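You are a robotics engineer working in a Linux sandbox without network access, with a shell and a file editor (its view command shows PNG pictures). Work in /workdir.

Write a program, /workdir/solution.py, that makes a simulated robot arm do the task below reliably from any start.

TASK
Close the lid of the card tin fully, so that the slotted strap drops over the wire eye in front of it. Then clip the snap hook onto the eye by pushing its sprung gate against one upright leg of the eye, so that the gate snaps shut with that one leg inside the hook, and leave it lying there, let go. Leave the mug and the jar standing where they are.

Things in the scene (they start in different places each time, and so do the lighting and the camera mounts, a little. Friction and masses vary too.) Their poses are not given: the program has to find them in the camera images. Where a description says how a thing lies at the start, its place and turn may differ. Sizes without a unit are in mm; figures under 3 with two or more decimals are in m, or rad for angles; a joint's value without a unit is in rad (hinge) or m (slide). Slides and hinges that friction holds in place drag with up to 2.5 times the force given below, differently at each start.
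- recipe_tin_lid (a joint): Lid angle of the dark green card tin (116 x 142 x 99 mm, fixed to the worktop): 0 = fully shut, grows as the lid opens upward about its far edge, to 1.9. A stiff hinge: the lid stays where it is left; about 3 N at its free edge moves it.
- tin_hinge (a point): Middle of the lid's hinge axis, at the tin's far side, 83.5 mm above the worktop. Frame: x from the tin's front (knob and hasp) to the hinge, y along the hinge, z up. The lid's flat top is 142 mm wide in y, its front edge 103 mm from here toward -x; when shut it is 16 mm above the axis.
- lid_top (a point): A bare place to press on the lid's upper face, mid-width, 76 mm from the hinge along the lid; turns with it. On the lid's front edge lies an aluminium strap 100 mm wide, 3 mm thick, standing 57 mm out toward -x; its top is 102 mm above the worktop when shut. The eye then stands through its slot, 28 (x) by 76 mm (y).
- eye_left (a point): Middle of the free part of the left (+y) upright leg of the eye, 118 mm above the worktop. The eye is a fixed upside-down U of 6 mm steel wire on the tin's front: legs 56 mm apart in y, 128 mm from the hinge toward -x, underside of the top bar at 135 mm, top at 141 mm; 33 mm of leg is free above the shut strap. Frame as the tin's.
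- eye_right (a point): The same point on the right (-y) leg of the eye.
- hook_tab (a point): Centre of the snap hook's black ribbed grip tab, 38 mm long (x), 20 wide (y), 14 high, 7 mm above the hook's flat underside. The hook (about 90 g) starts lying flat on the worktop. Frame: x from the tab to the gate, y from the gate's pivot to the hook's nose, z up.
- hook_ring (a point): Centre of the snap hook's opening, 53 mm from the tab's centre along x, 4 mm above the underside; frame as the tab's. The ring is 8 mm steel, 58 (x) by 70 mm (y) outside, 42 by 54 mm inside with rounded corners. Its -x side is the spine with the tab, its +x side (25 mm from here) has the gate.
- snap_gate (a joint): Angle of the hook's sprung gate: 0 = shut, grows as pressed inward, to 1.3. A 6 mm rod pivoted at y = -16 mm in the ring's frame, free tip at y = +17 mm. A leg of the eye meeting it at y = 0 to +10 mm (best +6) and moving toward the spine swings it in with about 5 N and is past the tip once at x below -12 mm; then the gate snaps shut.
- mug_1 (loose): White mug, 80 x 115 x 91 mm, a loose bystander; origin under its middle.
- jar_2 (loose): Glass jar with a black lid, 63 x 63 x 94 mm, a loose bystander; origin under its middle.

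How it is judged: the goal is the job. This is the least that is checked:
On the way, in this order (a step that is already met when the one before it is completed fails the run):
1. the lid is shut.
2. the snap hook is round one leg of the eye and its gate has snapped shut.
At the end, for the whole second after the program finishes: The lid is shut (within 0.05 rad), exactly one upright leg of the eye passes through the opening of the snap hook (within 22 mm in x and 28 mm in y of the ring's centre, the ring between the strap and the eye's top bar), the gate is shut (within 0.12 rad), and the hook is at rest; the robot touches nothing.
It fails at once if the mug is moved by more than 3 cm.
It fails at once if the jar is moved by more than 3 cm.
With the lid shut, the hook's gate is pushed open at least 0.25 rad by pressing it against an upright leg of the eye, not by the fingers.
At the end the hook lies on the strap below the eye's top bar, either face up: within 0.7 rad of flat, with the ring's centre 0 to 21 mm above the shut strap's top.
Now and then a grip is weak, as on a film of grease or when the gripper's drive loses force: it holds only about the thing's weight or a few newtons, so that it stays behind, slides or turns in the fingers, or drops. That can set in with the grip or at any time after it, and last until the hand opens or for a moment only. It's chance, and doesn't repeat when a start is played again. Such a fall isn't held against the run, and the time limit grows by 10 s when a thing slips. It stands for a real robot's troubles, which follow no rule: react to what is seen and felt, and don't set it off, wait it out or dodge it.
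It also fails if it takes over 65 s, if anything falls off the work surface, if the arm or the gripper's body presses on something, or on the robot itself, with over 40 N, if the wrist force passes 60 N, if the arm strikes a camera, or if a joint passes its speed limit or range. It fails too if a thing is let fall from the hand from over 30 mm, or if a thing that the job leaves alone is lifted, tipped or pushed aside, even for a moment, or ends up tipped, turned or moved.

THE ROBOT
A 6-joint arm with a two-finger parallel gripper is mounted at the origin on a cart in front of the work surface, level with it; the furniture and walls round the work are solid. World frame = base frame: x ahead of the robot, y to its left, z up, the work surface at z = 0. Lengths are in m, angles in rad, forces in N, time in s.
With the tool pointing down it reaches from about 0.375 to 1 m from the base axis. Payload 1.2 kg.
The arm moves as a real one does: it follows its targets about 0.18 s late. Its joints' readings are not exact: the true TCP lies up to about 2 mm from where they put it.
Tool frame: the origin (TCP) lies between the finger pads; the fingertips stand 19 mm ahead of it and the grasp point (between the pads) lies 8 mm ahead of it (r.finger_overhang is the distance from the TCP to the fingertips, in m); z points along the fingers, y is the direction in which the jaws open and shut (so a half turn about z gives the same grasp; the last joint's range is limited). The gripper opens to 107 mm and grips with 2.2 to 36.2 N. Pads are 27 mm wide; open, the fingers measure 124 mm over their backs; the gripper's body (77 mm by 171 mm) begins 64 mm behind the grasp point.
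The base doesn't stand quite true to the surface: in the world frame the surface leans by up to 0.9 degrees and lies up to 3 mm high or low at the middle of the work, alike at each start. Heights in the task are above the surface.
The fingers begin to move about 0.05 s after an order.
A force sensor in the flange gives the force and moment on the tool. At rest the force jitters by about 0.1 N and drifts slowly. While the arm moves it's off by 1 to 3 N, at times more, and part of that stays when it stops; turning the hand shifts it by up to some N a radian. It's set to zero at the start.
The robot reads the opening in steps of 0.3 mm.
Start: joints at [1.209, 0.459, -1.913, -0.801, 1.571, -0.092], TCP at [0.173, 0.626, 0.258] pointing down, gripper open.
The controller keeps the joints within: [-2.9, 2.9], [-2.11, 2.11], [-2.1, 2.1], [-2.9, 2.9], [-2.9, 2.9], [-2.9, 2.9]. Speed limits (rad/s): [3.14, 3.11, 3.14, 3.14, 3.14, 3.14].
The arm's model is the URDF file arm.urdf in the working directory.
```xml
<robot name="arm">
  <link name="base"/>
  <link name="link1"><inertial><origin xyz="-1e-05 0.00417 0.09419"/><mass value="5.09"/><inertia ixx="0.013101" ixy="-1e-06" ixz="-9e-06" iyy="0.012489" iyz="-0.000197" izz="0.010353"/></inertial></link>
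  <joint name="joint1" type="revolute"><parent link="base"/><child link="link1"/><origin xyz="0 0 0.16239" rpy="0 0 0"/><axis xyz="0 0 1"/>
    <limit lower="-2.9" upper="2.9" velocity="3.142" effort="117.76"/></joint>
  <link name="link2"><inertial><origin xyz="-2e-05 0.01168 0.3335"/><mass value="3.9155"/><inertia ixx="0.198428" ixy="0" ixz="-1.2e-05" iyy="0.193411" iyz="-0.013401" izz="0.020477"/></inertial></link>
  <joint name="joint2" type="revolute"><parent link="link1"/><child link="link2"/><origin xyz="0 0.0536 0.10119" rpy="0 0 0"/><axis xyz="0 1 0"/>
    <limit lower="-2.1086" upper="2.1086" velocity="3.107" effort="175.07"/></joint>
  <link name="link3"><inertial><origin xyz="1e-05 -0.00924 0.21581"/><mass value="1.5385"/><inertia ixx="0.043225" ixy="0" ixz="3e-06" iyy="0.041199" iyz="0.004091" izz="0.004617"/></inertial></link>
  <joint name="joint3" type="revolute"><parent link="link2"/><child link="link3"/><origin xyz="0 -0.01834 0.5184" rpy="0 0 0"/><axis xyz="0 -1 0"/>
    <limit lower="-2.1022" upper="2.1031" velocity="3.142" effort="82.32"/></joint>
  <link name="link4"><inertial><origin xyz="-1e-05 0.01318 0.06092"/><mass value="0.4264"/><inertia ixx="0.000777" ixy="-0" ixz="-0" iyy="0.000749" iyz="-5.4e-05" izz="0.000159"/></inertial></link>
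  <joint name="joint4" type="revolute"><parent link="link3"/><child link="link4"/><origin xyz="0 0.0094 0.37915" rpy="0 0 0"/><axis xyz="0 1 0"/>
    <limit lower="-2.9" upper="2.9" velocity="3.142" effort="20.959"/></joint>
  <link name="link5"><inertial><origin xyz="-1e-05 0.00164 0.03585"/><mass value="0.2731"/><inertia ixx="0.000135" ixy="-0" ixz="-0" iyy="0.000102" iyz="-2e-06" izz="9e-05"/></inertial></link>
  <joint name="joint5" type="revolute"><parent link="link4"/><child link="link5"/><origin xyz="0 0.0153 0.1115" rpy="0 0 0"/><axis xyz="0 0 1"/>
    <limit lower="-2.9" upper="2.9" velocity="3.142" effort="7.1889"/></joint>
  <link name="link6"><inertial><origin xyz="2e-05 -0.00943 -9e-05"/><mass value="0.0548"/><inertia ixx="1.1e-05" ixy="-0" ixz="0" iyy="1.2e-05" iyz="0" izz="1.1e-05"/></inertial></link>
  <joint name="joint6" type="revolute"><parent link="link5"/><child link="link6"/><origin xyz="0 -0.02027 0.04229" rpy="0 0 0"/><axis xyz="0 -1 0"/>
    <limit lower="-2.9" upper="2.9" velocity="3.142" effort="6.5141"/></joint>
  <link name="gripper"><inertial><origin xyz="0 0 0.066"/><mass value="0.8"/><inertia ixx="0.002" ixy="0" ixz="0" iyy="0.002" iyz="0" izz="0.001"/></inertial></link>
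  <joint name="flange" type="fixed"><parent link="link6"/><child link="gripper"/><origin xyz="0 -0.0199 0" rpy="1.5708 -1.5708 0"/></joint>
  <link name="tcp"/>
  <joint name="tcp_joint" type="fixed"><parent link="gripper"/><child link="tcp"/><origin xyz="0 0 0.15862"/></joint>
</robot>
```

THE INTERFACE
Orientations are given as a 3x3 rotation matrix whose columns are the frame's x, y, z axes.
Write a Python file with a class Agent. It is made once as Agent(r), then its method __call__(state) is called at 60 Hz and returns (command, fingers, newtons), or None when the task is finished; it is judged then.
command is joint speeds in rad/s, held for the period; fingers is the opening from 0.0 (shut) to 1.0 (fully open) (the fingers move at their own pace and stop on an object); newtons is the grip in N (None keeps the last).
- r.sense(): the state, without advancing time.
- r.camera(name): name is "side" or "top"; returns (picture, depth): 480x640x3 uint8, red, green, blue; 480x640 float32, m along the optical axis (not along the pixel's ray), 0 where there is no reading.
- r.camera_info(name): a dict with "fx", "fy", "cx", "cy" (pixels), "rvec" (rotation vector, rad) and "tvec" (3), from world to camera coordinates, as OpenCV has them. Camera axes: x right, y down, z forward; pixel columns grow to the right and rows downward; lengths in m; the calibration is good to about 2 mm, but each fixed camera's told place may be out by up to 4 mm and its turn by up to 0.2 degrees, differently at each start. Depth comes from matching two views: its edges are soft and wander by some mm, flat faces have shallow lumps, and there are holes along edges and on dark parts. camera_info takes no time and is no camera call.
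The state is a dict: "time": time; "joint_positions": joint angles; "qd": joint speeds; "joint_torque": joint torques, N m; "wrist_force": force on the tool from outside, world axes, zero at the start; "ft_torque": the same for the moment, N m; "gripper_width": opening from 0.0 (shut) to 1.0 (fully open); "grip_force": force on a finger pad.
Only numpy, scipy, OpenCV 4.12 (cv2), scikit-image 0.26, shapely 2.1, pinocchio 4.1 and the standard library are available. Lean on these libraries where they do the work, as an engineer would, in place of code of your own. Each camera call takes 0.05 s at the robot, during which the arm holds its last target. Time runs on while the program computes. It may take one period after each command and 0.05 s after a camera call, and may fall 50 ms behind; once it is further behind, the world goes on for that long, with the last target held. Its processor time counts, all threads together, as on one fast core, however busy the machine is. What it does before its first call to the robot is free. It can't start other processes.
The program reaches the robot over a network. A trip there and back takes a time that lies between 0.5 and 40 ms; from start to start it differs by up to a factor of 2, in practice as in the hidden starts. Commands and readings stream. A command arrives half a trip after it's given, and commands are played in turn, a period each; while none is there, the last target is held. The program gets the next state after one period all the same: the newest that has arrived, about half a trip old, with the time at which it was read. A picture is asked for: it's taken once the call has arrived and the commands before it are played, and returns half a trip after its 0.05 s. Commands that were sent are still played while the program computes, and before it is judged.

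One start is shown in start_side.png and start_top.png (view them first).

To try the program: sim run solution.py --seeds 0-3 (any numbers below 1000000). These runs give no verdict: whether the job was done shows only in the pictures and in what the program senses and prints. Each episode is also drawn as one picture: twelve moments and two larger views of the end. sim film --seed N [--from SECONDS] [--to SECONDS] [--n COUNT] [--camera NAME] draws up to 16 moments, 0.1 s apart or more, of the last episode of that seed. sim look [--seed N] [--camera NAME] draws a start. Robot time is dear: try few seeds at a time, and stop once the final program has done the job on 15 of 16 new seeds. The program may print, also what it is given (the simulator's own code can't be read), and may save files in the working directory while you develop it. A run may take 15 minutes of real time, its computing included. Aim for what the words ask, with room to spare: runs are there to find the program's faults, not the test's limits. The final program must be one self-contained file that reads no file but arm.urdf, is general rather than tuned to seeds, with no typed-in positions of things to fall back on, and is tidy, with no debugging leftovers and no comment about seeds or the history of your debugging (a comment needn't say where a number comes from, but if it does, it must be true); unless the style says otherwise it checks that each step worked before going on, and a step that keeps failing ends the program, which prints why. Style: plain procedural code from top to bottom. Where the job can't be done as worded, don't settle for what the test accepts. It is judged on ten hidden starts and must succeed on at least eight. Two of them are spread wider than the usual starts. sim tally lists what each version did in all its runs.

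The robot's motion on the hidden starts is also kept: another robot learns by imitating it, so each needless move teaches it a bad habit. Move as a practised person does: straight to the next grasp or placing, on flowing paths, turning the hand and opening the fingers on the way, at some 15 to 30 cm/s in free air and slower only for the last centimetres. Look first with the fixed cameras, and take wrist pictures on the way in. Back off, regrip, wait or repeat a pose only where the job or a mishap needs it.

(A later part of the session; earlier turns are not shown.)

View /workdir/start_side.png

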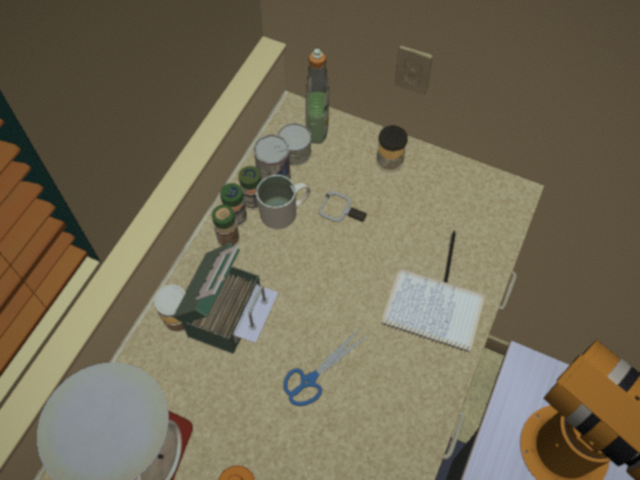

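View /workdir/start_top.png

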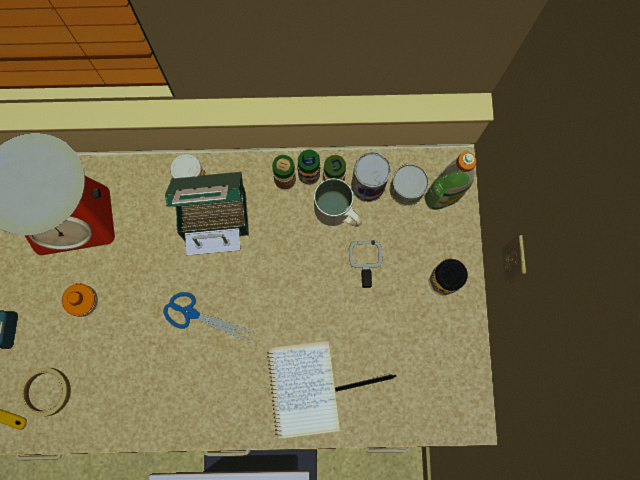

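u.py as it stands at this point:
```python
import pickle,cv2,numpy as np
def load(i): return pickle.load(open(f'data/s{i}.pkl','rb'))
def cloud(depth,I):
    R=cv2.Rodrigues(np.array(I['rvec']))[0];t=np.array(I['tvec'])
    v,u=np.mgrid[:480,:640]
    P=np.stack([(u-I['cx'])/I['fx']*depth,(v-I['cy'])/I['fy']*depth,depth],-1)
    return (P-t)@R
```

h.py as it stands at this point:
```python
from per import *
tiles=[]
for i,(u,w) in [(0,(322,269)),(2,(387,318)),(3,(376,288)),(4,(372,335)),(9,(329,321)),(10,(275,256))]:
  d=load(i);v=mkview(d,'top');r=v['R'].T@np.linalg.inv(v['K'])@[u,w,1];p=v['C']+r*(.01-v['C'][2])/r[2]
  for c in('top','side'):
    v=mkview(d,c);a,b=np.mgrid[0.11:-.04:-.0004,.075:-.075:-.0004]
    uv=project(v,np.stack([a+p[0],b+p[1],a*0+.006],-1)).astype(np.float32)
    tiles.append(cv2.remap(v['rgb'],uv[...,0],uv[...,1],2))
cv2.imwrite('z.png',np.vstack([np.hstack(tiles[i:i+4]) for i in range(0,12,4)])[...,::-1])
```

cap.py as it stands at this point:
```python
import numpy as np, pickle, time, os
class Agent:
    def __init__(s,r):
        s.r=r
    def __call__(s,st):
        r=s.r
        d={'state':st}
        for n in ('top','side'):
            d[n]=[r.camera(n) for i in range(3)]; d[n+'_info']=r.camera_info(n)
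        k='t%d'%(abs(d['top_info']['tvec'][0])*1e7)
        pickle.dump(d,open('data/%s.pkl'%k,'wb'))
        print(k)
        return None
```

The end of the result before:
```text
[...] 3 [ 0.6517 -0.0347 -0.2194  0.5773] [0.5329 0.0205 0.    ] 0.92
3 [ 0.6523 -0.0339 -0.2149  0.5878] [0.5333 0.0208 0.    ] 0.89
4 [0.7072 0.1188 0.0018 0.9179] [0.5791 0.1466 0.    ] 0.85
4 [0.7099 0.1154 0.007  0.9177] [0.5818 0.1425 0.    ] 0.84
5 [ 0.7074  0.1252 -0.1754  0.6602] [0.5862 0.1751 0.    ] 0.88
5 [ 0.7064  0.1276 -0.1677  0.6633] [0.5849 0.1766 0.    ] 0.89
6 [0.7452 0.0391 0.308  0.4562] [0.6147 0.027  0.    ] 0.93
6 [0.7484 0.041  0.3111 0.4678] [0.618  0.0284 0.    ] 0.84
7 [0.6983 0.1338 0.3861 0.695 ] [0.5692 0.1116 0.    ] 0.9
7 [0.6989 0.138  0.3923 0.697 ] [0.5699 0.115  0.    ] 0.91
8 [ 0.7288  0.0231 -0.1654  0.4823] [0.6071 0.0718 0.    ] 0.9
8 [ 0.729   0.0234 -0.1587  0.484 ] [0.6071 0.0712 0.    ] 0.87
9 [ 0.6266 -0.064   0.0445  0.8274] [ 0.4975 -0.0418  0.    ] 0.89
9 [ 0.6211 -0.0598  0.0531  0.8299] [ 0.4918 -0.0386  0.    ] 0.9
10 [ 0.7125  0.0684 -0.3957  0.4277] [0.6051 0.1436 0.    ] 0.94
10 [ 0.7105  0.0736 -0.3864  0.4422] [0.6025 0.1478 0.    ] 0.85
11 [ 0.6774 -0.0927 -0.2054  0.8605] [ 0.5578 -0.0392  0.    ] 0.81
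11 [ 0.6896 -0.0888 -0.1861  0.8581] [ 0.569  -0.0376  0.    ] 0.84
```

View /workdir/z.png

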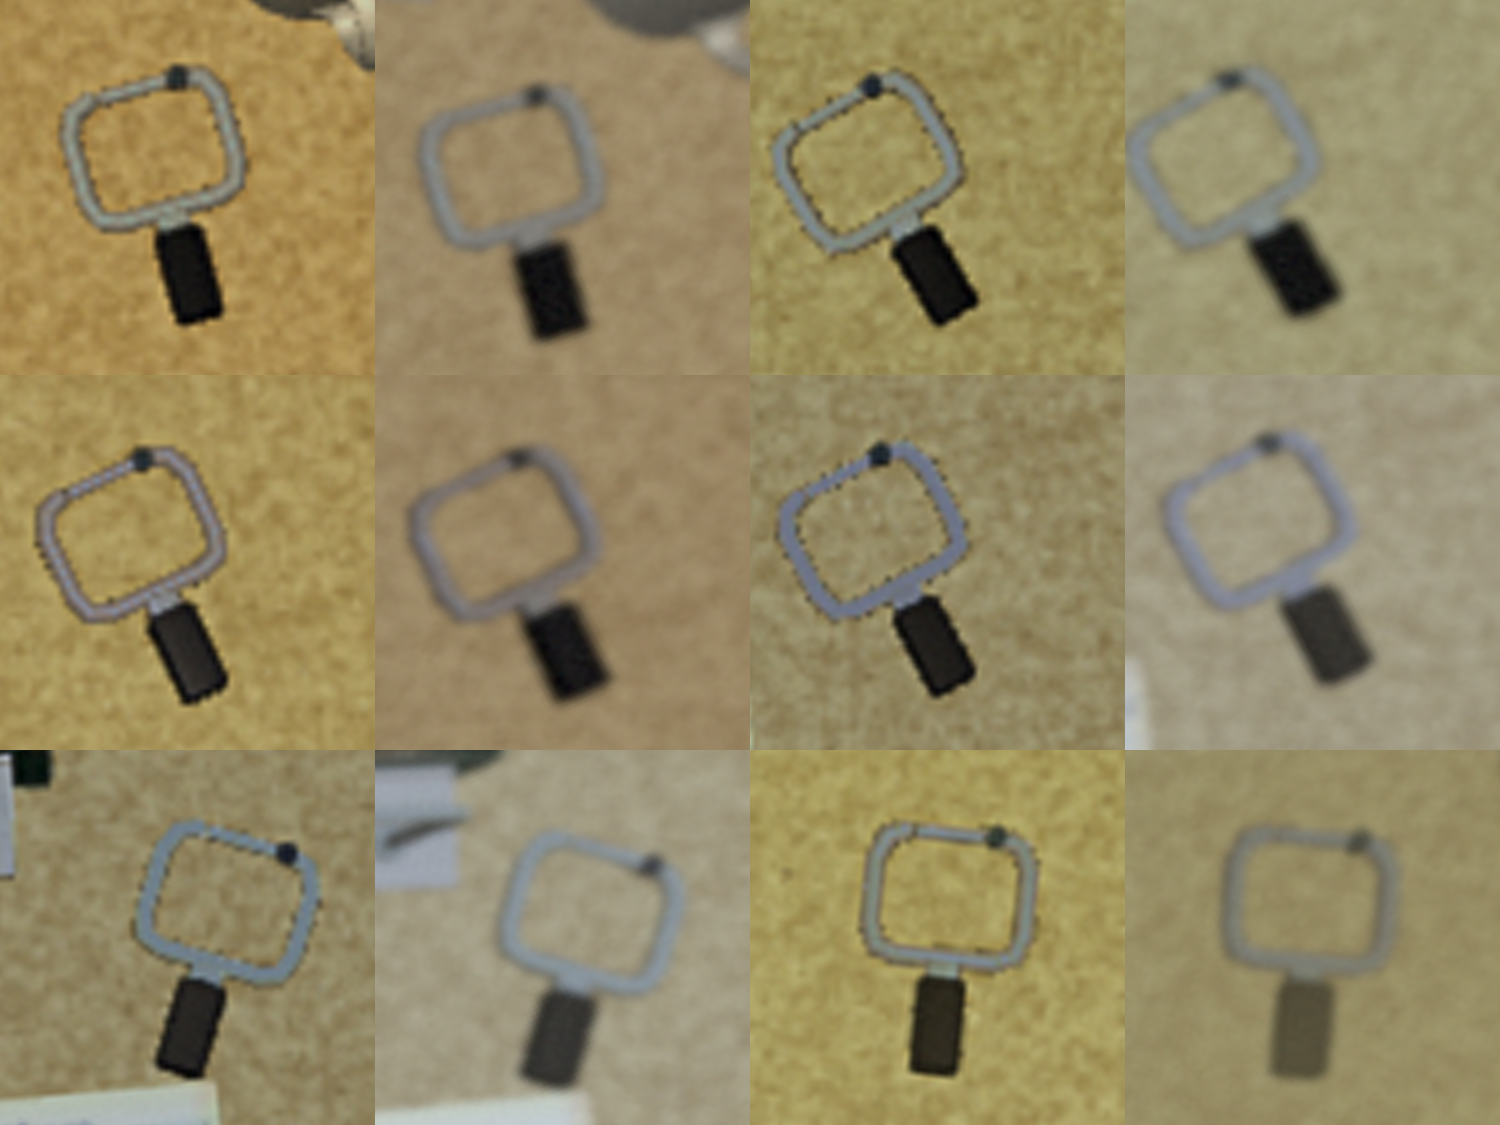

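```bash
cd /workdir; cat > p1.py <<'E'
"""Shut the card tin's lid and clip the snap hook onto one leg of its eye.

The job is the generator `job` at the end of the file; every `yield` is one control period.
Poses on the worktop are (x, y, z, yaw). Lengths are in m, angles in rad, forces in N.
"""
from types import SimpleNamespace

import cv2
import numpy as np
import pinocchio as pin
from scipy import ndimage
from scipy.interpolate import BSpline
from scipy.optimize import least_squares

cv2.setNumThreads(1)

# Tin frame: origin on the worktop under the middle of the hinge.
HINGE_Z = 0.0835
LID_H, STRAP_H = 0.016, 0.0185          # upper faces above the hinge axis
STRAP_TOP = 0.102
SHELF_Z = 0.069                         # the plate that carries the eye
EYE_X, EYE_Y, EYE_Z = -0.128, 0.028, 0.118

# Hook frame: origin on the underside below the middle of the tab.
RING_X, RING_Z = 0.053, 0.004
GATE_X = RING_X + 0.025
TAB_WIDTH = 0.020

# Robot.
DT = 1 / 60
JAW_RANGE, TIP_AHEAD, PAD_HALF = 0.107, 0.019, 0.0135
Q_LIMIT = np.array([2.9, 2.11, 2.1, 2.9, 2.9, 2.9]) - 0.015
FAST, SLOW, CREEP = 0.28, 0.05, 0.015
ACCELERATION = 0.7


class Failure(Exception):
    """A step that cannot be done; the message says why."""


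def rot_z(angle):
    c, s = np.cos(angle), np.sin(angle)
    return np.array([[c, -s, 0], [s, c, 0], [0, 0, 1]])


def rot_y(angle):
    c, s = np.cos(angle), np.sin(angle)
    return np.array([[c, 0, s], [0, 1, 0], [-s, 0, c]])


def wrap(angle):
    return (angle + np.pi) % (2 * np.pi) - np.pi


def to_world(pose, points):
    return np.asarray(points) @ rot_z(pose[3]).T + pose[:3]


def to_local(pose, points):
    return (np.asarray(points) - pose[:3]) @ rot_z(pose[3])


def on_lid(points, angle):
    """Points given from the hinge axis of the shut lid, in the tin's frame at a lid angle."""
    return np.asarray(points) @ rot_y(angle).T + [0, 0, HINGE_Z]


def grid(xs, ys, z):
    return np.array([(x, y, z) for x in xs for y in ys])


# ---------------------------------------------------------------- pictures

def make_camera(info):
    rotation = cv2.Rodrigues(np.array(info["rvec"], float))[0]
    matrix = np.array([[info["fx"], 0, info["cx"]], [0, info["fy"], info["cy"]], [0, 0, 1]])
    return SimpleNamespace(K=matrix, R=rotation, centre=-rotation.T @ np.array(info["tvec"]))


def make_view(camera, picture, depth):
    colour = cv2.GaussianBlur(picture.astype(np.float32), (0, 0), 0.7)
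    return SimpleNamespace(camera=camera, depth=depth, log=cv2.log(colour + 12),
                           colour=colour / np.float32(np.median(picture[200:400:4, 200:500:4])))


def project(view, points):
    pixels = (points - view.camera.centre) @ (view.camera.K @ view.camera.R).T
    return pixels[..., :2] / pixels[..., 2:]


def rays(view, pixels):
    """World directions through pixels, scaled to unit depth."""
    homogeneous = np.concatenate([pixels, np.ones_like(pixels[..., :1])], axis=-1)
    return homogeneous @ (np.linalg.inv(view.camera.K).T @ view.camera.R)


def cloud(view, step):
    pixels = np.stack(np.meshgrid(np.arange(0., 640, step), np.arange(0., 480, step)), axis=-1)
    return view.camera.centre + rays(view, pixels) * view.depth[::step, ::step, None]


def sample(image, pixels):
    return cv2.remap(image, pixels.astype(np.float32), None, cv2.INTER_LINEAR,
                     borderMode=cv2.BORDER_REPLICATE)


def pieces(start, end, count):
    """A line cut into short pieces, leaving out its very ends."""
    points = np.linspace(start, end, 2 * count + 3)[1:-1:2]
    return np.stack([points[:-1], points[1:]], axis=1)


def match_lines(view, lines, is_rod, reach):
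    """Look across each piece of line for an edge, or for the middle of a rod.

    Returns each piece's normal in the picture, the place found along it, and the contrast.
    """
    ends = project(view, lines)
    middle, along = ends.mean(axis=1), ends[:, 1] - ends[:, 0]
    normal = along[:, ::-1] * [1, -1] / (np.linalg.norm(along, axis=1, keepdims=True) + 1e-9)
    offsets = np.arange(-reach - 4, reach + 4.1, 0.5)
    across = offsets[:, None] * normal[:, None]
    profile = sum(sample(view.colour, (middle + f * along)[:, None] + across) for f in (-0.33, 0, 0.33)) / 3
    k = np.arange(8, len(offsets) - 8)
    edge = np.linalg.norm(profile[:, k + 2] - profile[:, k - 2], axis=2)
    rod = ((profile[:, k] - profile[:, k - 7]) * (profile[:, k] - profile[:, k + 7])).sum(axis=2)
    response = np.where(is_rod[:, None], np.sqrt(np.maximum(rod, 0)), edge)
    inner, offsets = response[:, 1:-1], offsets[k][1:-1]
    peaks = inner * (inner >= response[:, :-2]) * (inner > response[:, 2:])
    best = (peaks * np.exp(-(offsets / reach) ** 2)).argmax(axis=1)
    rows = np.arange(len(best))
    left, top, right = (response[rows, best + i] for i in range(3))
    shift = 0.25 * np.clip((left - right) / np.minimum(left - 2 * top + right, -1e-6), -1, 1)
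    return normal, (normal * middle).sum(axis=1) + offsets[best] + shift, peaks[rows, best]


def fit_lines(view, model, is_rod, guess, scale, reaches):
    """Refine the parameters of a line model; also returns the share of pieces that were found."""
    for reach in reaches:
        normal, place, contrast = match_lines(view, model(guess), is_rod, reach)
        weight = np.minimum(contrast / 0.2, 1)

        def error(step):
            middle = project(view, model(guess + step * scale).mean(axis=1))
            return np.r_[weight * ((middle * normal).sum(axis=1) - place), 0.05 * step]

        result = least_squares(error, np.zeros(len(guess)), loss="cauchy", f_scale=reach / 4, max_nfev=6)
        guess = guess + result.x * scale
    return guess, np.mean((abs(result.fun[:len(weight)]) < 0.8 * weight) & (weight > 0.35))


def find_worktop(view):
    """The worktop's plane (z = a x + b y + c) in this view's depth, and its log colour."""
    points = cloud(view, 6)
    near = (abs(points[..., 2]) < 0.025) & (points[..., 0] > 0.3)
    colour = np.median(view.log[::6, ::6][near], axis=0)
    points = points[near]
    for _ in range(4):
        design = np.c_[points[:, :2], np.ones(len(points))]
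        plane = np.linalg.lstsq(design, points[:, 2], rcond=None)[0]
        error = points[:, 2] - design @ plane
        points = points[abs(error) < 2.2 * error.std()]
    return plane, colour


# ---------------------------------------------------------------- the tin

LID_LINES = np.concatenate(
    [pieces((-0.001, -0.071, LID_H), (-0.001, 0.071, LID_H), 14)]
    + [pieces((-0.001, y, LID_H), (-0.103, y, LID_H), 10) for y in (-0.071, 0.071)]
    + [pieces((-0.085, y, STRAP_H), (-0.159, y, STRAP_H), 7) for y in (-0.05, 0.05)]
    + [pieces((x, -0.05, STRAP_H), (x, 0.05, STRAP_H), 10) for x in (-0.085, -0.158)]
    + [pieces((x, -0.038, STRAP_H), (x, 0.038, STRAP_H), 6) for x in (-0.114, -0.142)])
SHELF_LINES = np.concatenate(
    [pieces((-0.145, -0.0545, SHELF_Z), (-0.145, 0.0545, SHELF_Z), 10)]
    + [pieces((-0.145, y, SHELF_Z), (-0.108, y, SHELF_Z), 4) for y in (-0.0545, 0.0545)])
LEG_LINES = np.concatenate([pieces((EYE_X, y, 0.078), (EYE_X, y, 0.13), 4) for y in (-EYE_Y, EYE_Y)])


def search_tin(views, colours):
    """Rough (x, y, yaw, lid angle): where a green lid and bare metal best match colour and depth."""
    masks, green_points = [], []
    for view, worktop in zip(views, colours):
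        red, green, blue = cv2.split(view.log - worktop)
        painted = (green - red > 0.12) & (blue - red > 0.12) & (red < -0.45)
        masks.append((painted.astype(np.float32), (blue > -0.15).astype(np.float32)))
        points = cloud(view, 2)[painted[::2, ::2]]
        green_points.append(points[(points[:, 2] > 0.09) & (points[:, 2] < 0.23)])
    points = np.vstack(green_points)
    if len(points) < 50:
        raise Failure("the tin is not in sight")
    counts, xs, ys = np.histogram2d(points[:, 0], points[:, 1],
                                    [np.arange(0.25, 1, 0.01), np.arange(-0.6, 0.6, 0.01)])
    i, j = np.unravel_index(ndimage.uniform_filter(np.sqrt(counts), (11, 15)).argmax(), counts.shape)
    middle = np.median(points[np.hypot(points[:, 0] - xs[i], points[:, 1] - ys[j]) < 0.09], axis=0)

    lid = grid(np.linspace(-0.078, -0.012, 4), np.linspace(-0.063, 0.063, 5), LID_H)
    strap = grid([-0.1, -0.151], np.linspace(-0.044, 0.044, 5), STRAP_H)
    shelf = grid([-0.139, -0.116], np.linspace(-0.047, 0.047, 5), SHELF_Z)

    def best_place(places, yaw, angle):
        model = np.vstack([on_lid(lid, angle), on_lid(strap, angle), shelf]) @ rot_z(yaw).T
        world = model + (places * [1, 1, 0])[:, None]
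        score = 0
        for view, (painted, metal) in zip(views, masks):
            pixels = project(view, world)
            gap = sample(view.depth, pixels.round()) - (world - view.camera.centre) @ view.camera.R[2]
            match = np.hstack([sample(painted, pixels[:, :len(lid)]), sample(metal, pixels[:, len(lid):])])
            score = score + (match * (1 + 1 / (1 + (gap / 0.015) ** 2))).mean(axis=1)
        return score.max(), *places[score.argmax(), :2], yaw, angle

    shifts = grid(np.linspace(-0.03, 0.03, 7), np.linspace(-0.03, 0.03, 7), 0)
    _, x, y, yaw, angle = max(
        best_place(middle - rot_z(yaw) @ on_lid((-0.055, 0, LID_H), angle) + shifts, yaw, angle)
        for yaw in np.linspace(-0.9, 0.9, 13) for angle in np.linspace(0.15, 1.5, 10))
    steps = np.linspace(-0.12, 0.12, 7)
    return np.array(max(best_place([x, y, 0] + 0.35 * shifts, yaw + i, angle + j)
                        for i in steps for j in steps)[1:])


def fit_tin(view, guess, height):
    """(x, y, yaw, lid angle) from the edges of the lid, strap and shelf and from the eye's legs."""
    def model(p):
        return to_world(np.array([p[0], p[1], height, p[2]]),
                        np.concatenate([on_lid(LID_LINES, p[3]), SHELF_LINES, LEG_LINES]))

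    is_rod = np.arange(len(model(guess))) >= len(LID_LINES) + len(SHELF_LINES)
    return fit_lines(view, model, is_rod, guess, np.array([0.002, 0.002, 0.03, 0.03]), (5, 4, 2.5, 2))


# ---------------------------------------------------------------- the hook

RING_LINES = np.concatenate(
    [pieces((GATE_X, -0.010, RING_Z), (GATE_X, 0.024, RING_Z), 5)]
    + [pieces((RING_X - 0.018, y, RING_Z), (RING_X + 0.018, y, RING_Z), 5) for y in (-0.031, 0.031)]
    + [pieces((RING_X - 0.025, s * 0.008, RING_Z), (RING_X - 0.025, s * 0.024, RING_Z), 2) for s in (-1, 1)])
TAB_LINES = np.concatenate(
    [pieces((-0.019, y, 0.007), (0.019, y, 0.007), 4) for y in (-0.0115, 0.0115)]
    + [pieces((x, -0.01, 0.007), (x, 0.01, 0.007), 2) for x in (-0.0205, 0.0205)])
RING_POINTS = RING_LINES.mean(axis=1)
HOLE_POINTS = grid(RING_X + np.array([-0.011, 0, 0.011]), [-0.016, 0, 0.016], RING_Z)
TAB_POINTS = grid(np.linspace(-0.014, 0.014, 4), [-0.005, 0.005], 0.01)


def mark_hook_parts(view):
    """Add maps, 0 to 1, of thin bluish (steel) things and of small dark things to a view."""
    red, green, blue = cv2.split(view.log)
    steel = cv2.morphologyEx(blue - red, cv2.MORPH_TOPHAT, np.ones((8, 8), np.uint8))
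    view.steel = cv2.GaussianBlur(np.minimum(steel / 0.2, 1), (0, 0), 0.8)
    dark = cv2.morphologyEx(red + green, cv2.MORPH_BLACKHAT, np.ones((19, 19), np.uint8))
    view.dark = np.minimum(dark / 1.0, 1)


def spread(places, yaw, points):
    return places[:, None] + points @ rot_z(yaw).T


def ring_score(view, places, yaw):
    return (sample(view.steel, project(view, spread(places, yaw, RING_POINTS))).mean(axis=1)
            - sample(view.steel, project(view, spread(places, yaw, HOLE_POINTS))).mean(axis=1))


def search_hook(view, level):
    """Rough pose of the lying hook: a dark tab with a steel ring beside it. `level` is its support."""
    blobs = cv2.blur(view.dark, (7, 7))
    count, labels, _, centres = cv2.connectedComponentsWithStats((blobs > 0.7).astype(np.uint8))
    directions = rays(view, centres[1:])
    places = view.camera.centre + directions * ((level + 0.01 - view.camera.centre[2]) / directions[:, 2:])
    places = places[(places[:, 0] > 0.25) & (places[:, 0] < 0.9) & (abs(places[:, 1]) < 0.6)] - [0, 0, 0.01]
    if not len(places):
        return 0, None

    def best_place(places, yaw):
        tab = sample(view.dark, project(view, spread(places, yaw, TAB_POINTS))).mean(axis=1)
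        score = ring_score(view, places, yaw) * tab
        return score.max(), *places[score.argmax()], yaw

    shifts = grid([-0.003, 0, 0.003], [-0.003, 0, 0.003], 0)
    places = (places[:, None] + shifts).reshape(-1, 3)
    best = max(best_place(places, yaw) for yaw in np.linspace(-np.pi, np.pi, 72, endpoint=False))
    return best[0], np.array(best[1:])


def fit_hook(view, guess, with_tab):
    """Pose of the level hook at the guess's height, from its ring and, if bare, its tab."""
    lines = np.concatenate([RING_LINES, TAB_LINES]) if with_tab else RING_LINES
    is_rod = np.arange(len(lines)) < len(RING_LINES)

    def model(p):
        return to_world(np.insert(p, 2, guess[2]), lines)

    p, share = fit_lines(view, model, is_rod, guess[[0, 1, 3]], np.array([0.002, 0.002, 0.03]), (3, 2))
    return np.insert(p, 2, guess[2]), share


def hook_side(view, hook):
    """+1 if the hook's nose lies to its left (as seen from the tab), -1 if it is turned over."""
    ends = to_world(hook, [[(GATE_X, -0.016, 0.006), (GATE_X, 0.016, 0.006)]])
    right, left = sample(view.log, project(view, ends))[0].sum(axis=1)
    return 1 if right < left else -1
E
cat > h.py <<'E'
from p1 import *
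from u import load
import time
for i in range(12):
  d=load(i);t=time.process_time()
  vs=[make_view(make_camera(d[c+'_info']),*d[c][0]) for c in('top','side')]
  W=[find_worktop(v) for v in vs];t1=time.process_time()
  g=search_tin(vs,[w[1] for w in W]);t2=time.process_time()
  T=[fit_tin(v,g,-.007*g[1]) for v in vs];t3=time.process_time()
  print(i,g.round(3),[(a.round(4),round(float(b),2)) for a,b in T])
  for v in vs:
    mark_hook_parts(v);s,h=search_hook(v,0.001);h2,sh=fit_hook(v,h,True);print('   ',round(s,2),h.round(3),h2.round(4),sh.round(2),hook_side(v,h2))
  print(np.diff([t,t1,t2,t3,time.process_time()]).round(3))
E
OMP_NUM_THREADS=1 python3 h.py
python3 -c "
import pinocchio as pin,numpy as np
m=pin.buildModelFromUrdf('arm.urdf');d=m.createData();q=np.array([1.209, 0.459, -1.913, -0.801, 1.571, -0.092]);pin.framesForwardKinematics(m,d,q);print(d.oMf[m.getFrameId('tcp')],[d.oMi[i].translation.round(3) for i in range(7)])"
```

```text
0 [ 0.74   0.001 -0.07   0.49 ] [(array([ 0.7455, -0.0025, -0.0762,  0.4685]), 0.7), (array([ 0.7371,  0.0038, -0.0686,  0.5364]), 0.92)]
    0.81 [ 0.551 -0.172  0.001  0.349] [ 0.5493 -0.1702  0.001   0.2818] 0.87 1
    0.91 [ 0.543 -0.161  0.001  0.262] [ 0.5423 -0.1634  0.001   0.2808] 0.94 1
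[0.305 0.251 0.048 0.15 ]
1 [0.72  0.136 0.38  0.56 ] [(array([0.7157, 0.1367, 0.3576, 0.5899]), 0.94), (array([0.7182, 0.1311, 0.369 , 0.5857]), 0.92)]
    0.79 [ 0.518 -0.277  0.001  0.087] [ 0.516  -0.2774  0.001   0.0875] 0.94 1
    0.89 [ 0.52  -0.286  0.001  0.087] [ 0.5185 -0.2851  0.001   0.1123] 0.9 1
[0.092 0.129 0.042 0.134]
2 [ 0.742  0.021 -0.22   0.53 ] [(array([ 0.7419,  0.0157, -0.2656,  0.513 ]), 0.92), (array([ 0.742 ,  0.0224, -0.2568,  0.5222]), 0.91)]
    0.97 [7.510e-01 2.940e-01 1.000e-03 2.531e+00] [7.5200e-01 2.9480e-01 1.0000e-03 2.3482e+00] 0.13 -1
    0.89 [ 0.425 -0.308  0.001  0.524] [ 0.4255 -0.3066  0.001   0.5378] 0.9 1
[0.083 0.098 0.036 0.127]
3 [ 0.652 -0.033 -0.23   0.6  ] [(array([ 0.6517, -0.0346, -0.2188,  0.5786]), 0.93), (array([ 0.6524, -0.0338, -0.2147,  0.5882]), 0.92)]
    0.79 [ 0.487 -0.292  0.001  0.436] [ 0.486  -0.2934  0.001   0.4481] 1.0 1
    0.91 [ 0.487 -0.294  0.001  0.436] [ 0.4872 -0.2927  0.001   0.4773] 0.94 1
[0.012 0.087 0.037 0.128]
4 [ 0.708  0.118 -0.     0.93 ] [(array([7.071e-01, 1.187e-01, 8.000e-04, 9.191e-01]), 0.89), (array([0.71  , 0.1156, 0.0079, 0.9167]), 0.87)]
    0.83 [ 0.412 -0.279  0.001  0.524] [ 0.4113 -0.2773  0.001   0.4917] 1.0 1
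    0.87 [ 0.416 -0.284  0.001  0.524] [ 0.4164 -0.2829  0.001   0.5295] 0.94 1
[0.02  0.096 0.036 0.122]
5 [ 0.709  0.127 -0.15   0.63 ] [(array([ 0.7073,  0.1252, -0.1758,  0.6617]), 0.92), (array([ 0.7065,  0.1277, -0.167 ,  0.6642]), 0.9)]
    1.05 [7.500e-01 2.950e-01 1.000e-03 2.618e+00] [7.5010e-01 2.9740e-01 1.0000e-03 2.5327e+00] 0.16 1
    0.86 [ 0.467 -0.195  0.001  0.349] [ 0.4699 -0.1999  0.001   0.5114] 0.94 1
[0.012 0.098 0.039 0.133]
6 [0.747 0.044 0.34  0.45 ] [(array([0.7451, 0.0392, 0.3084, 0.4563]), 0.93), (array([0.7483, 0.041 , 0.3108, 0.4721]), 0.9)]
    0.81 [ 0.462 -0.204  0.001 -0.698] [ 0.4623 -0.2034  0.001  -0.6988] 1.0 1
    0.87 [ 0.464 -0.203  0.001 -0.698] [ 0.463  -0.2006  0.001  -0.7002] 0.87 1
[0.021 0.106 0.047 0.118]
7 [0.698 0.136 0.37  0.71 ] [(array([0.6983, 0.1339, 0.3867, 0.6964]), 0.9), (array([0.6988, 0.1382, 0.3934, 0.6981]), 0.92)]
    0.82 [7.520e-01 2.960e-01 1.000e-03 2.705e+00] [7.5270e-01 2.9640e-01 1.0000e-03 2.7002e+00] 0.29 -1
    0.85 [ 0.521 -0.185  0.001  0.087] [ 0.5202 -0.1874  0.001   0.1574] 0.94 1
[0.012 0.114 0.046 0.158]
8 [ 0.728  0.027 -0.15   0.53 ] [(array([ 0.7287,  0.0231, -0.1656,  0.4851]), 0.91), (array([ 0.7291,  0.0235, -0.1583,  0.4859]), 0.91)]
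    0.85 [ 0.533 -0.207  0.001 -0.524] [ 0.5328 -0.21    0.001  -0.493 ] 1.0 1
    0.89 [ 0.533 -0.209  0.001 -0.524] [ 0.5331 -0.2101  0.001  -0.5181] 0.97 1
[0.038 0.119 0.054 0.167]
9 [ 0.622 -0.062  0.04   0.86 ] [(array([ 0.6266, -0.0641,  0.0441,  0.8286]), 0.93), (array([ 0.6211, -0.0596,  0.0542,  0.831 ]), 0.9)]
    1.01 [7.550e-01 3.000e-01 1.000e-03 2.618e+00] [7.5500e-01 3.0110e-01 1.0000e-03 2.6737e+00] 0.23 -1
    0.9 [ 0.428 -0.192  0.001 -0.262] [ 0.4269 -0.1906  0.001  -0.2796] 1.0 1
[0.013 0.106 0.045 0.149]
10 [ 0.713  0.071 -0.41   0.45 ] [(array([ 0.7124,  0.0684, -0.3952,  0.4332]), 0.92), (array([ 0.7105,  0.0736, -0.3872,  0.4449]), 0.89)]
    0.83 [ 0.572 -0.101  0.001 -0.087] [ 0.5703 -0.1007  0.001  -0.0824] 0.97 1
    0.88 [ 0.57  -0.094  0.001 -0.087] [ 0.569  -0.0952  0.001  -0.0572] 1.0 1
[0.012 0.099 0.041 0.096]
11 [ 0.675 -0.091 -0.23   0.94 ] [(array([ 0.6771, -0.0939, -0.212 ,  0.9097]), 0.75), (array([ 0.6668, -0.0927, -0.267 ,  0.9664]), 0.39)]
    0.99 [7.410e-01 2.920e-01 1.000e-03 2.531e+00] [7.4010e-01 2.9260e-01 1.0000e-03 2.6624e+00] 0.19 -1
    0.91 [ 0.438 -0.324  0.001 -0.436] [ 0.4379 -0.3222  0.001  -0.4722] 0.87 1
[0.022 0.139 0.06  0.149]
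  R =
    0.266539     0.963824 -0.000266119
    0.963824    -0.266539 -0.000117418
-0.000184101 -0.000225196           -1
  p = 0.172983 0.626592 0.257199
 [array([0., 0., 0.]), array([0.   , 0.   , 0.162]), array([-0.05 ,  0.019,  0.264]), array([0.048, 0.227, 0.728]), array([0.133, 0.477, 0.456]), array([0.158, 0.587, 0.456]), array([0.173, 0.627, 0.436])]
```

```bash
cd /workdir; python3 - <<'E'
s=open('p1.py').read()
a=s.index('def search_hook'); b=s.index('def fit_hook')
s=s[:a]+'''def search_hook(view, level):
    """Likely poses, best first, of a hook lying at a level: a dark tab with a steel ring beside it."""
    blobs = (cv2.blur(view.dark, (5, 5)) > 0.7).astype(np.uint8)
    directions = rays(view, cv2.connectedComponentsWithStats(blobs)[3][1:])
    places = view.camera.centre + directions * ((level + 0.01 - view.camera.centre[2]) / directions[:, 2:])
    places = places[(places[:, 0] > 0.25) & (places[:, 0] < 0.9) & (abs(places[:, 1]) < 0.6)] - [0, 0, 0.01]
    if not len(places):
        return []
    yaws = np.linspace(-np.pi, np.pi, 60, endpoint=False)
    scores = np.array([
        ring_score(view, places, yaw) * (mean_at(view, view.dark, places, yaw, TAB_POINTS)
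                                         - mean_at(view, view.dark, places, yaw, BESIDE_TAB_POINTS))
        for yaw in yaws])
    return [np.r_[places[i], yaws[scores[:, i].argmax()]] for i in np.argsort(-scores.max(axis=0))[:3]]


'''+s[b:]
a=s.index('def spread'); b=s.index('def search_hook')
s=s[:a]+'''def mean_at(view, image, places, yaw, points):
    """For a hook at each of the places, the mean of an image over some of the hook's points."""
    return sample(image, project(view, places[:, None] + points @ rot_z(yaw).T)).mean(axis=1)


def ring_score(view, places, yaw):
    return (mean_at(view, view.steel, places, yaw, RING_POINTS)
            - mean_at(view, view.steel, places, yaw, HOLE_POINTS))


'''+s[b:]
s=s.replace('''[-0.005, 0.005], 0.01)
''','''[-0.005, 0.005], 0.01)
BESIDE_TAB_POINTS = grid(np.linspace(-0.014, 0.014, 4), [-0.02, 0.02], 0.005)
''')
s=s.replace('''    return fit_lines(view, model, is_rod, guess, np.array([0.002, 0.002, 0.03, 0.03]), (5, 4, 2.5, 2))
''','''    fits = []
    for change in (0, 0.07, -0.07, 0.14, -0.14):
        fits.append(fit_lines(view, model, is_rod, guess + [0, 0, 0, change],
                              np.array([0.002, 0.002, 0.03, 0.03]), (6, 4, 2.5, 2)))
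        if fits[-1][1] > 0.82:
            break
    return max(fits, key=lambda fit: fit[1])
''')
s=s.replace("best = (peaks * np.exp(-(offsets / reach) ** 2))","best = (peaks * np.exp(-(offsets / reach) ** 2))")
s+='''

def find_hook(view, level):
    """The lying hook's pose in one view, or None."""
    for guess in search_hook(view, level):
        hook, share = fit_hook(view, guess, with_tab=True)
        if share > 0.65:
            return hook
    return None
'''
open('p1.py','w').write(s)
E
cat > p2.py <<'E'


# ---------------------------------------------------------------- the arm

def tool_pose(bot, q):
    pin.framesForwardKinematics(bot.model, bot.data, q)
    return bot.data.oMf[bot.tcp].copy()


def jacobian(bot, q):
    return pin.computeFrameJacobian(bot.model, bot.data, q, bot.tcp, pin.LOCAL_WORLD_ALIGNED)


def fingertips(bot, q):
    return tool_pose(bot, q).act(np.array([0, 0, TIP_AHEAD]))


def solve_joints(bot, tips, yaw, tilt, folded):
    """Joints that put the fingertips at a point, the jaws across `yaw`, the fingers tilted along it.

    With the wrist stretched out the hand cannot point down near the base; there it is `folded` back.
    """
    bearing = np.arctan2(tips[1], tips[0])
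    turn = wrap(yaw - bearing)
    if folded:
        down, q = np.diag([-1., 1, -1]), np.array([bearing, 0.6, -1.8, 2.3, -np.pi / 2, -turn])
    else:
        down, q = np.diag([1., -1, -1]), np.array([bearing, 0.6, -1.8, -0.8, np.pi / 2, -turn])
    rotation = rot_z(yaw) @ rot_y(-tilt) @ down
    for _ in range(30):
        error = np.r_[tips - TIP_AHEAD * rotation[:, 2] - tool_pose(bot, q).translation,
                      pin.log3(rotation @ tool_pose(bot, q).rotation.T)]
        if abs(error).max() < 1e-5:
            return q
        q = q + np.clip(np.linalg.solve(jacobian(bot, q), error), -0.4, 0.4)
    raise Failure(f"the hand cannot reach {np.round(tips, 3)}")


def path_point(bot, q, speed):
    """Path coordinates: fingertips, the wrist link's pitch, the last two joints, and the speed."""
    return np.r_[fingertips(bot, q), q[1] - q[2] + q[3], q[4:], speed]


def waypoint(bot, tips, yaw, tilt, speed, folded=True):
    return path_point(bot, solve_joints(bot, np.asarray(tips), yaw, tilt, folded), speed)


def plan(bot, waypoints):
    """Joint targets, one per period, along a spline that rounds off the corners at the waypoints."""
    controls = np.array([path_point(bot, bot.target, waypoints[0][-1]), *waypoints])
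    degree = min(2, len(controls) - 1)
    spans = len(controls) - degree
    knots = np.r_[np.zeros(degree), np.arange(spans + 1), np.full(degree, spans)]
    path = BSpline(knots, controls, degree)(np.linspace(0, spans, 20 * spans + 21))

    keep_pitch = np.vstack([np.eye(3), [0, -1, 1], np.zeros((2, 3))])
    q, joints = bot.target.copy(), []
    for point in path:
        q = np.r_[q[:3], point[3] - q[1] + q[2], point[4:6]]
        for _ in range(3):
            q = q + keep_pitch @ np.linalg.solve(jacobian(bot, q)[:3] @ keep_pitch, point[:3] - fingertips(bot, q))
        joints.append(q)
    joints = np.array(joints)
    if not (abs(joints) < Q_LIMIT).all():
        raise Failure(f"the way to {np.round(path[-1, :3], 3)} is out of the arm's reach")

    # A radian of the busiest joint counts as 0.14 m, which keeps the joints below 2 rad/s.
    steps = np.maximum(np.linalg.norm(np.diff(path[:, :3], axis=0), axis=1),
                       0.14 * abs(np.diff(joints, axis=0)).max(axis=1)) + 1e-9
    speed = path[:, -1].copy()
    speed[[0, -1]] = 0
    for i in range(len(steps)):
        speed[i + 1] = min(speed[i + 1], np.sqrt(speed[i] ** 2 + 2 * ACCELERATION * steps[i]))
    for i in reversed(range(len(steps))):
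        speed[i] = min(speed[i], np.sqrt(speed[i + 1] ** 2 + 2 * ACCELERATION * steps[i]))
    times = np.r_[0, np.cumsum(2 * steps / (speed[:-1] + speed[1:]))]
    ticks = np.arange(-3 * DT, times[-1] + 4 * DT, DT)
    targets = np.column_stack([np.interp(ticks, times, joint) for joint in joints.T])
    return ndimage.uniform_filter1d(targets, 7, axis=0, mode="nearest")


def step(bot, target):
    """One control period; the new state arrives in bot.state."""
    command, bot.target = (target - bot.target) / DT, target
    bot.state = yield command, bot.opening / JAW_RANGE, bot.grip
    bot.force = 0.5 * (bot.force + bot.state["wrist_force"])


def hold(bot, seconds):
    for _ in range(round(seconds / DT)):
        yield from step(bot, bot.target)


def settle(bot):
    """Let the arm catch up with its target."""
    for _ in range(30):
        if np.linalg.norm(tips_now(bot) - fingertips(bot, bot.target)) < 0.001 or abs(bot.state["qd"]).max() < 0.01:
            return
        yield from step(bot, bot.target)


def move(bot, waypoints, until=lambda: False):
    """Follow a path. Returns True if `until` ended it early."""
    for target in plan(bot, waypoints):
        yield from step(bot, target)
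        if until():
            return True
    return False


def halt(bot):
    """Take back the target's lead over the arm, so that it does not press on."""
    for target in np.linspace(bot.target, bot.state["joint_positions"], 4)[1:]:
        yield from step(bot, target)


def tips_now(bot):
    return fingertips(bot, bot.state["joint_positions"])


def jaw_gap(bot):
    return bot.state["gripper_width"] * JAW_RANGE


def look(bot, name):
    view = make_view(bot.cameras[name], *bot.r.camera(name))
    mark_hook_parts(view)
    return view


# ---------------------------------------------------------------- the job

GRASP_TILT = 0.26


def survey(bot):
    views = [look(bot, name) for name in bot.cameras]
    planes, colours = zip(*[find_worktop(view) for view in views])
    slope = np.mean(planes, axis=0)[:2]
    guess = search_tin(views, colours)
    fits = [fit_tin(view, guess, 0)[0] for view in views]
    x, y, yaw, angle = np.mean(fits, axis=0)
    tin = np.array([x, y, 0, yaw])
    for view, fit in zip(views, fits):
        view.camera.centre[:2] += [x, y] - fit[:2]
    hooks = [find_hook(view, 0.002) for view in views]
    print('tin', fits, 'hooks', hooks, slope)
    return tin, angle, slope, np.mean(hooks, axis=0)


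def shut_lid(bot, tin, angle):
    shut = to_world(tin, on_lid((-0.07, 0, LID_H), 0))
    for lean in np.arange(0.05, 0.9, 0.05):
        if solve_joints(bot, shut, tin[3], -lean, False)[2] > -2.02:
            break

    def over_lid(a, gap, speed):
        lift = LID_H + gap + PAD_HALF * abs(np.sin(a - lean))
        return waypoint(bot, to_world(tin, on_lid((-0.068, 0, lift), a)), tin[3], -lean, speed, False)

    start = tips_now(bot)
    ready = over_lid(angle, 0.025, 0.15)
    above = np.r_[ready[:2], max(start[2], on_lid((-0.16, 0, STRAP_H), angle)[2] + 0.05)]
    bearing = np.arctan2(*(start + above)[1::-1])
    bow = rot_z(bearing) @ [0.68, 0, above[2] + 0.01]
    path = [waypoint(bot, bow, (bearing + tin[3]) / 2, -lean, FAST, False),
            waypoint(bot, above, tin[3], -lean, FAST, False), ready]
    path += [over_lid(a, 0, 0.09) for a in np.linspace(angle, 0.22, 4)]
    path += [over_lid(0.1, 0, CREEP), over_lid(0, 0, CREEP), over_lid(0, -0.012, CREEP)]
    bot.opening = 0
    pressed = yield from move(bot, path, until=lambda: bot.force[2] > 16)
    yield from halt(bot)
    height = tips_now(bot)[2] - PAD_HALF * np.sin(lean) - shut[2]
    print('lid', pressed, lean, height, bot.state['time'])
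    return height


def job(bot):
    tin, angle, slope, hook = survey(bot)
    height = yield from shut_lid(bot, tin, angle)
    level = tin[2] + height + slope @ (hook[:2] - tin[:2])
    grasp = np.r_[to_world(hook, (0.002, 0, 0))[:2], level + PAD_HALF * np.sin(GRASP_TILT)]
    here = path_point(bot, bot.target, FAST)
    goal = waypoint(bot, grasp + [0, 0, 0.2], hook[3], GRASP_TILT, FAST)
    up = here + [0, 0, 0.1, 0, 0, 0, 0]
    middle = (up + goal) / 2
    middle[2] = 0.31
    bot.opening = 0.05
    yield from move(bot, [up, middle, goal, waypoint(bot, grasp + [0, 0, 0.03], hook[3], GRASP_TILT, 0.12),
                          waypoint(bot, grasp + [0, 0, 0.01], hook[3], GRASP_TILT, SLOW)])
    yield from settle(bot)
    zero = bot.force.copy()
    touched = yield from move(bot, [waypoint(bot, grasp - [0, 0, 0.008], hook[3], GRASP_TILT, 0.01)],
                              until=lambda: bot.force[2] - zero[2] > 3)
    print('table', touched, tips_now(bot) - grasp, bot.state['time'])
    grasp[2] = tips_now(bot)[2] + 0.0015
    yield from halt(bot)
    yield from move(bot, [waypoint(bot, grasp, hook[3], GRASP_TILT, SLOW)])
    bot.opening, bot.grip = 0, 30
    yield from hold(bot, 0.8)
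    print('gap', jaw_gap(bot))
    look(bot, 'top')
    view = look(bot, 'side')
    seen, share = fit_hook(view, hook, False)
    print('seen', seen, share)
    offset = to_local(np.r_[grasp, hook[3]], to_world(seen, (RING_X, 0, 0)))
    print(offset)

    def at(x, y, z, speed):
        tips = to_world(tin, (EYE_X - x - offset[0], EYE_Y - y - offset[1], z + height + 0.005))
        return waypoint(bot, tips, tin[3], GRASP_TILT, speed)
    yield from move(bot, [waypoint(bot, grasp + [0, 0, 0.12], hook[3], GRASP_TILT, FAST),
                          at(0.10, 0.06, 0.125, FAST), at(0.07, 0.006, 0.114, 0.15)])
    yield from settle(bot)
    look(bot, 'top')
    view = look(bot, 'side')
    guess = np.r_[to_world(tin, (EYE_X - 0.07 - RING_X, EYE_Y - 0.006, 0.114)), tin[3]]
    seen, share = fit_hook(view, guess, False)
    print('seen2', seen - guess, share, bot.state['time'])
    zero = bot.force.copy()
    hit = yield from move(bot, [at(0.04, 0.006, 0.114, 0.08), at(0.02, 0.006, 0.114, 0.03), at(0, 0.008, 0.114, 0.03),
                                at(-0.012, 0.010, 0.114, CREEP), at(-0.026, 0.010, 0.114, CREEP)],
                          until=lambda: np.linalg.norm(bot.force - zero) > 12)
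    yield from halt(bot)
    x = EYE_X - to_local(tin, tips_now(bot))[0] - offset[0]
    print('push', hit, x, bot.state['time'])
    look(bot, 'top')
    look(bot, 'side')
    hit = yield from move(bot, [at(x + 0.003, 0.010, 0.109, SLOW), at(x + 0.003, 0.010, 0.095, CREEP)],
                          until=lambda: bot.force[2] - zero[2] > 3)
    yield from halt(bot)
    print('down', hit, tips_now(bot)[2] - height - 0.005, bot.state['time'])
    bot.opening = 0.045
    yield from hold(bot, 0.4)
    yield from move(bot, [at(x + 0.01, 0.01, 0.15, FAST), at(x + 0.06, 0.01, 0.22, FAST)])
    yield from settle(bot)
    look(bot, 'top')
    look(bot, 'side')


class Agent:
    def __init__(self, r):
        model = pin.buildModelFromUrdf("arm.urdf")
        self.bot = SimpleNamespace(r=r, model=model, data=model.createData(), tcp=model.getFrameId("tcp"),
                                   opening=JAW_RANGE, grip=20, force=np.zeros(3))
        self.steps = None

    def __call__(self, state):
        try:
            if self.steps is not None:
                return self.steps.send(state)
            self.bot.state, self.bot.target = state, np.array(state["joint_positions"])
            self.bot.cameras = {name: make_camera(self.bot.r.camera_info(name)) for name in ("top", "side")}
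            self.steps = job(self.bot)
            return next(self.steps)
        except Failure as failure:
            print(f"Stopped: {failure}.")
        except StopIteration:
            pass
        return None
E
cat > tail.py <<'E'

import pickle as _p
_A=Agent
class _R:
    def __init__(s,r): s.r=r; s.pics=[]; s.t=0; s.q=None
    def camera(s,n):
        o=s.r.camera(n); s.pics.append((n,s.t,s.q,o)); return o
    def __getattr__(s,k): return getattr(s.r,k)
class Agent(_A):
    def __init__(s,r):
        s.R=_R(r); s.log=[]; super().__init__(s.R)
    def __call__(s,st):
        s.R.t=st['time']; s.R.q=st['joint_positions']; o=None
        try:
            o=super().__call__(st)
            s.log.append((st,s.bot.target.copy(),o))
        finally:
            if o is None:
                info={n:s.R.camera_info(n) for n in('top','side')}
                k='t%d'%(abs(info['top']['tvec'][0])*1e7)
                _p.dump(dict(log=s.log,pics=s.R.pics,info=info),open('data/%s.pkl'%k,'wb')); print(k)
        return o
E
cat > run.sh <<'E'
#!/bin/bash
cat p1.py p2.py > solution.py; cat solution.py $2 tail.py > dev.py
sim run dev.py --seeds $1 $FILM > log.txt; cat log.txt
awk '/^seed/{s=$2; sub(":","",s)} /^ +t[0-9]+$/{print "mv data/"$1".pkl data/r"s".pkl"}' log.txt | sh
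E
chmod +x run.sh; cat p1.py p2.py > solution.py
cat > mock.py <<'E'
import sys,solution as S,numpy as np,time
from u import load
class R:
    def __init__(s,d): s.d=d
    def camera(s,n): return s.d[n][0]
    def camera_info(s,n): return s.d[n+'_info']
for i in map(int,sys.argv[1:]):
    d=load(i);a=S.Agent(R(d));st=dict(d['state']);q=st['joint_positions'].copy();tg=q.copy();t=0;L=[]
    while True:
        o=a(st)
        if o is None:break
        tg=tg+o[0]/60;qd=(tg-q)/.15;q=q+qd/60;t+=1/60
        tip=S.fingertips(a.bot,q)
        st=dict(st,time=t,joint_positions=q,qd=qd,gripper_width=o[1],wrist_force=np.array([0,0,20. if (tip[2]<.1 and q[4]>0) or tip[2]<.005 else 0]))
        L.append(np.r_[q,o[0],tip])
    L=np.array(L);print(i,t,'qmax',abs(L[:,:6]).max(0).round(2),'qd',abs(L[:,6:12]).max(0).round(2))
E
python3 mock.py 0 4 9 11
```

```text
tin [array([ 0.74506702, -0.00306985, -0.0786871 ,  0.52919468]), array([ 0.73709595,  0.00378572, -0.06866368,  0.53647249])] hooks [array([ 0.54514645, -0.16673684,  0.002     ,  0.28183476]), array([ 0.54603113, -0.16633188,  0.002     ,  0.28067934])] [-0.00474397 -0.00687698]
lid True 0.05 -0.00093523154136671 4.983333333333321
table True [ 1.42032753e-06 -7.15022968e-07  2.82975914e-04] 9.883333333333404
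gap 0.0
seen [ 0.5464699  -0.16725814  0.002       0.29877711] 1.0
[ 5.16374605e-02 -1.13851341e-05 -4.39345747e-03]
seen2 [-0.0014768  -0.00344265  0.          0.04645395] 0.10526315789473684 12.90000000000022
push False -0.025123182052252342 16.066666666667036
down False 0.09643619137400825 16.916666666666988
0 18.633333333333557 qmax [1.21 1.01 1.98 2.29 1.75 0.73] qd [0.9  0.79 0.85 2.   2.   1.01]
tin [array([0.70691687, 0.11858549, 0.00119332, 0.91912391]), array([0.70983451, 0.11583462, 0.00798073, 0.91634549])] hooks [array([ 0.41264294, -0.27861318,  0.002     ,  0.49194615]), array([ 0.41487231, -0.28092976,  0.002     ,  0.53008071])] [-0.00492371 -0.00578102]
lid True 0.05 -0.0010812727700041103 5.099999999999987
table True [ 1.16686349e-06 -1.25423755e-06 -1.21668544e-03] 10.283333333333424
gap 0.0
seen [ 0.41481309 -0.28082505  0.002       0.52912604] 1.0
[ 0.05139667 -0.00047526 -0.0044182 ]
seen2 [ 0.0003801  -0.01056754  0.          0.17414539] 0.21052631578947367 13.983333333333608
push False -0.025122835706569736 17.150000000000308
down False 0.09643607317642608 18.00000000000026
4 19.71666666666683 qmax [1.21 0.99 1.99 2.27 1.82 1.32] qd [1.2  0.76 0.79 2.   2.   1.06]
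tin [array([ 0.62667443, -0.06405414,  0.04400034,  0.82855466]), array([ 0.62116757, -0.05978053,  0.05419512,  0.83081547])] hooks [array([ 0.4285337 , -0.19264251,  0.002     , -0.2822847 ]), array([ 0.42950414, -0.192184  ,  0.002     , -0.27994618])] [-0.0034159  -0.00773535]
lid True 0.35000000000000003 -0.004966109570332375 5.483333333333319
table True [-1.37730529e-06  1.05226227e-06  4.77825123e-03] 9.783333333333399
gap 0.0
seen [ 0.42930145 -0.1934971   0.002      -0.25498644] 1.0
[ 0.05155404  0.00042176 -0.00445793]
seen2 [-0.00205539  0.00617259  0.         -0.14950273] 0.05263157894736842 12.600000000000206
push False -0.025121589681944174 15.76666666666703
down False 0.09643545250304086 16.616666666667005
9 18.333333333333574 qmax [1.21 0.88 2.06 2.14 1.69 0.48] qd [1.04 0.72 0.76 2.   2.   0.66]
tin [array([ 0.67763598, -0.09228848, -0.20253283,  0.8616527 ]), array([ 0.67031042, -0.0921827 , -0.26538395,  0.93644314])] hooks [array([ 0.4224696 , -0.32180318,  0.002     , -0.47620441]), array([ 0.44142005, -0.32153851,  0.002     , -0.47267463])] [-0.00378294 -0.00781753]
lid True 0.15000000000000002 -0.0024669848765992985 5.633333333333319
table True [-1.66230793e-06 -5.02549375e-07  1.28244123e-03] 10.383333333333429
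gap 0.0
seen [ 0.43134666 -0.3143749   0.002      -0.50447561] 0.5789473684210527
[ 0.04711092  0.00462516 -0.00449524]
seen2 [-0.00212601  0.00198641  0.          0.00517913] 0.10526315789473684 13.70000000000026
push False -0.025122632063032446 16.86666666666699
down False 0.09643585098059981 17.716666666666942
11 19.43333333333351 qmax [1.21 0.94 2.01 2.21 1.65 0.3 ] qd [1.04 0.71 0.83 2.   2.   0.39]
```

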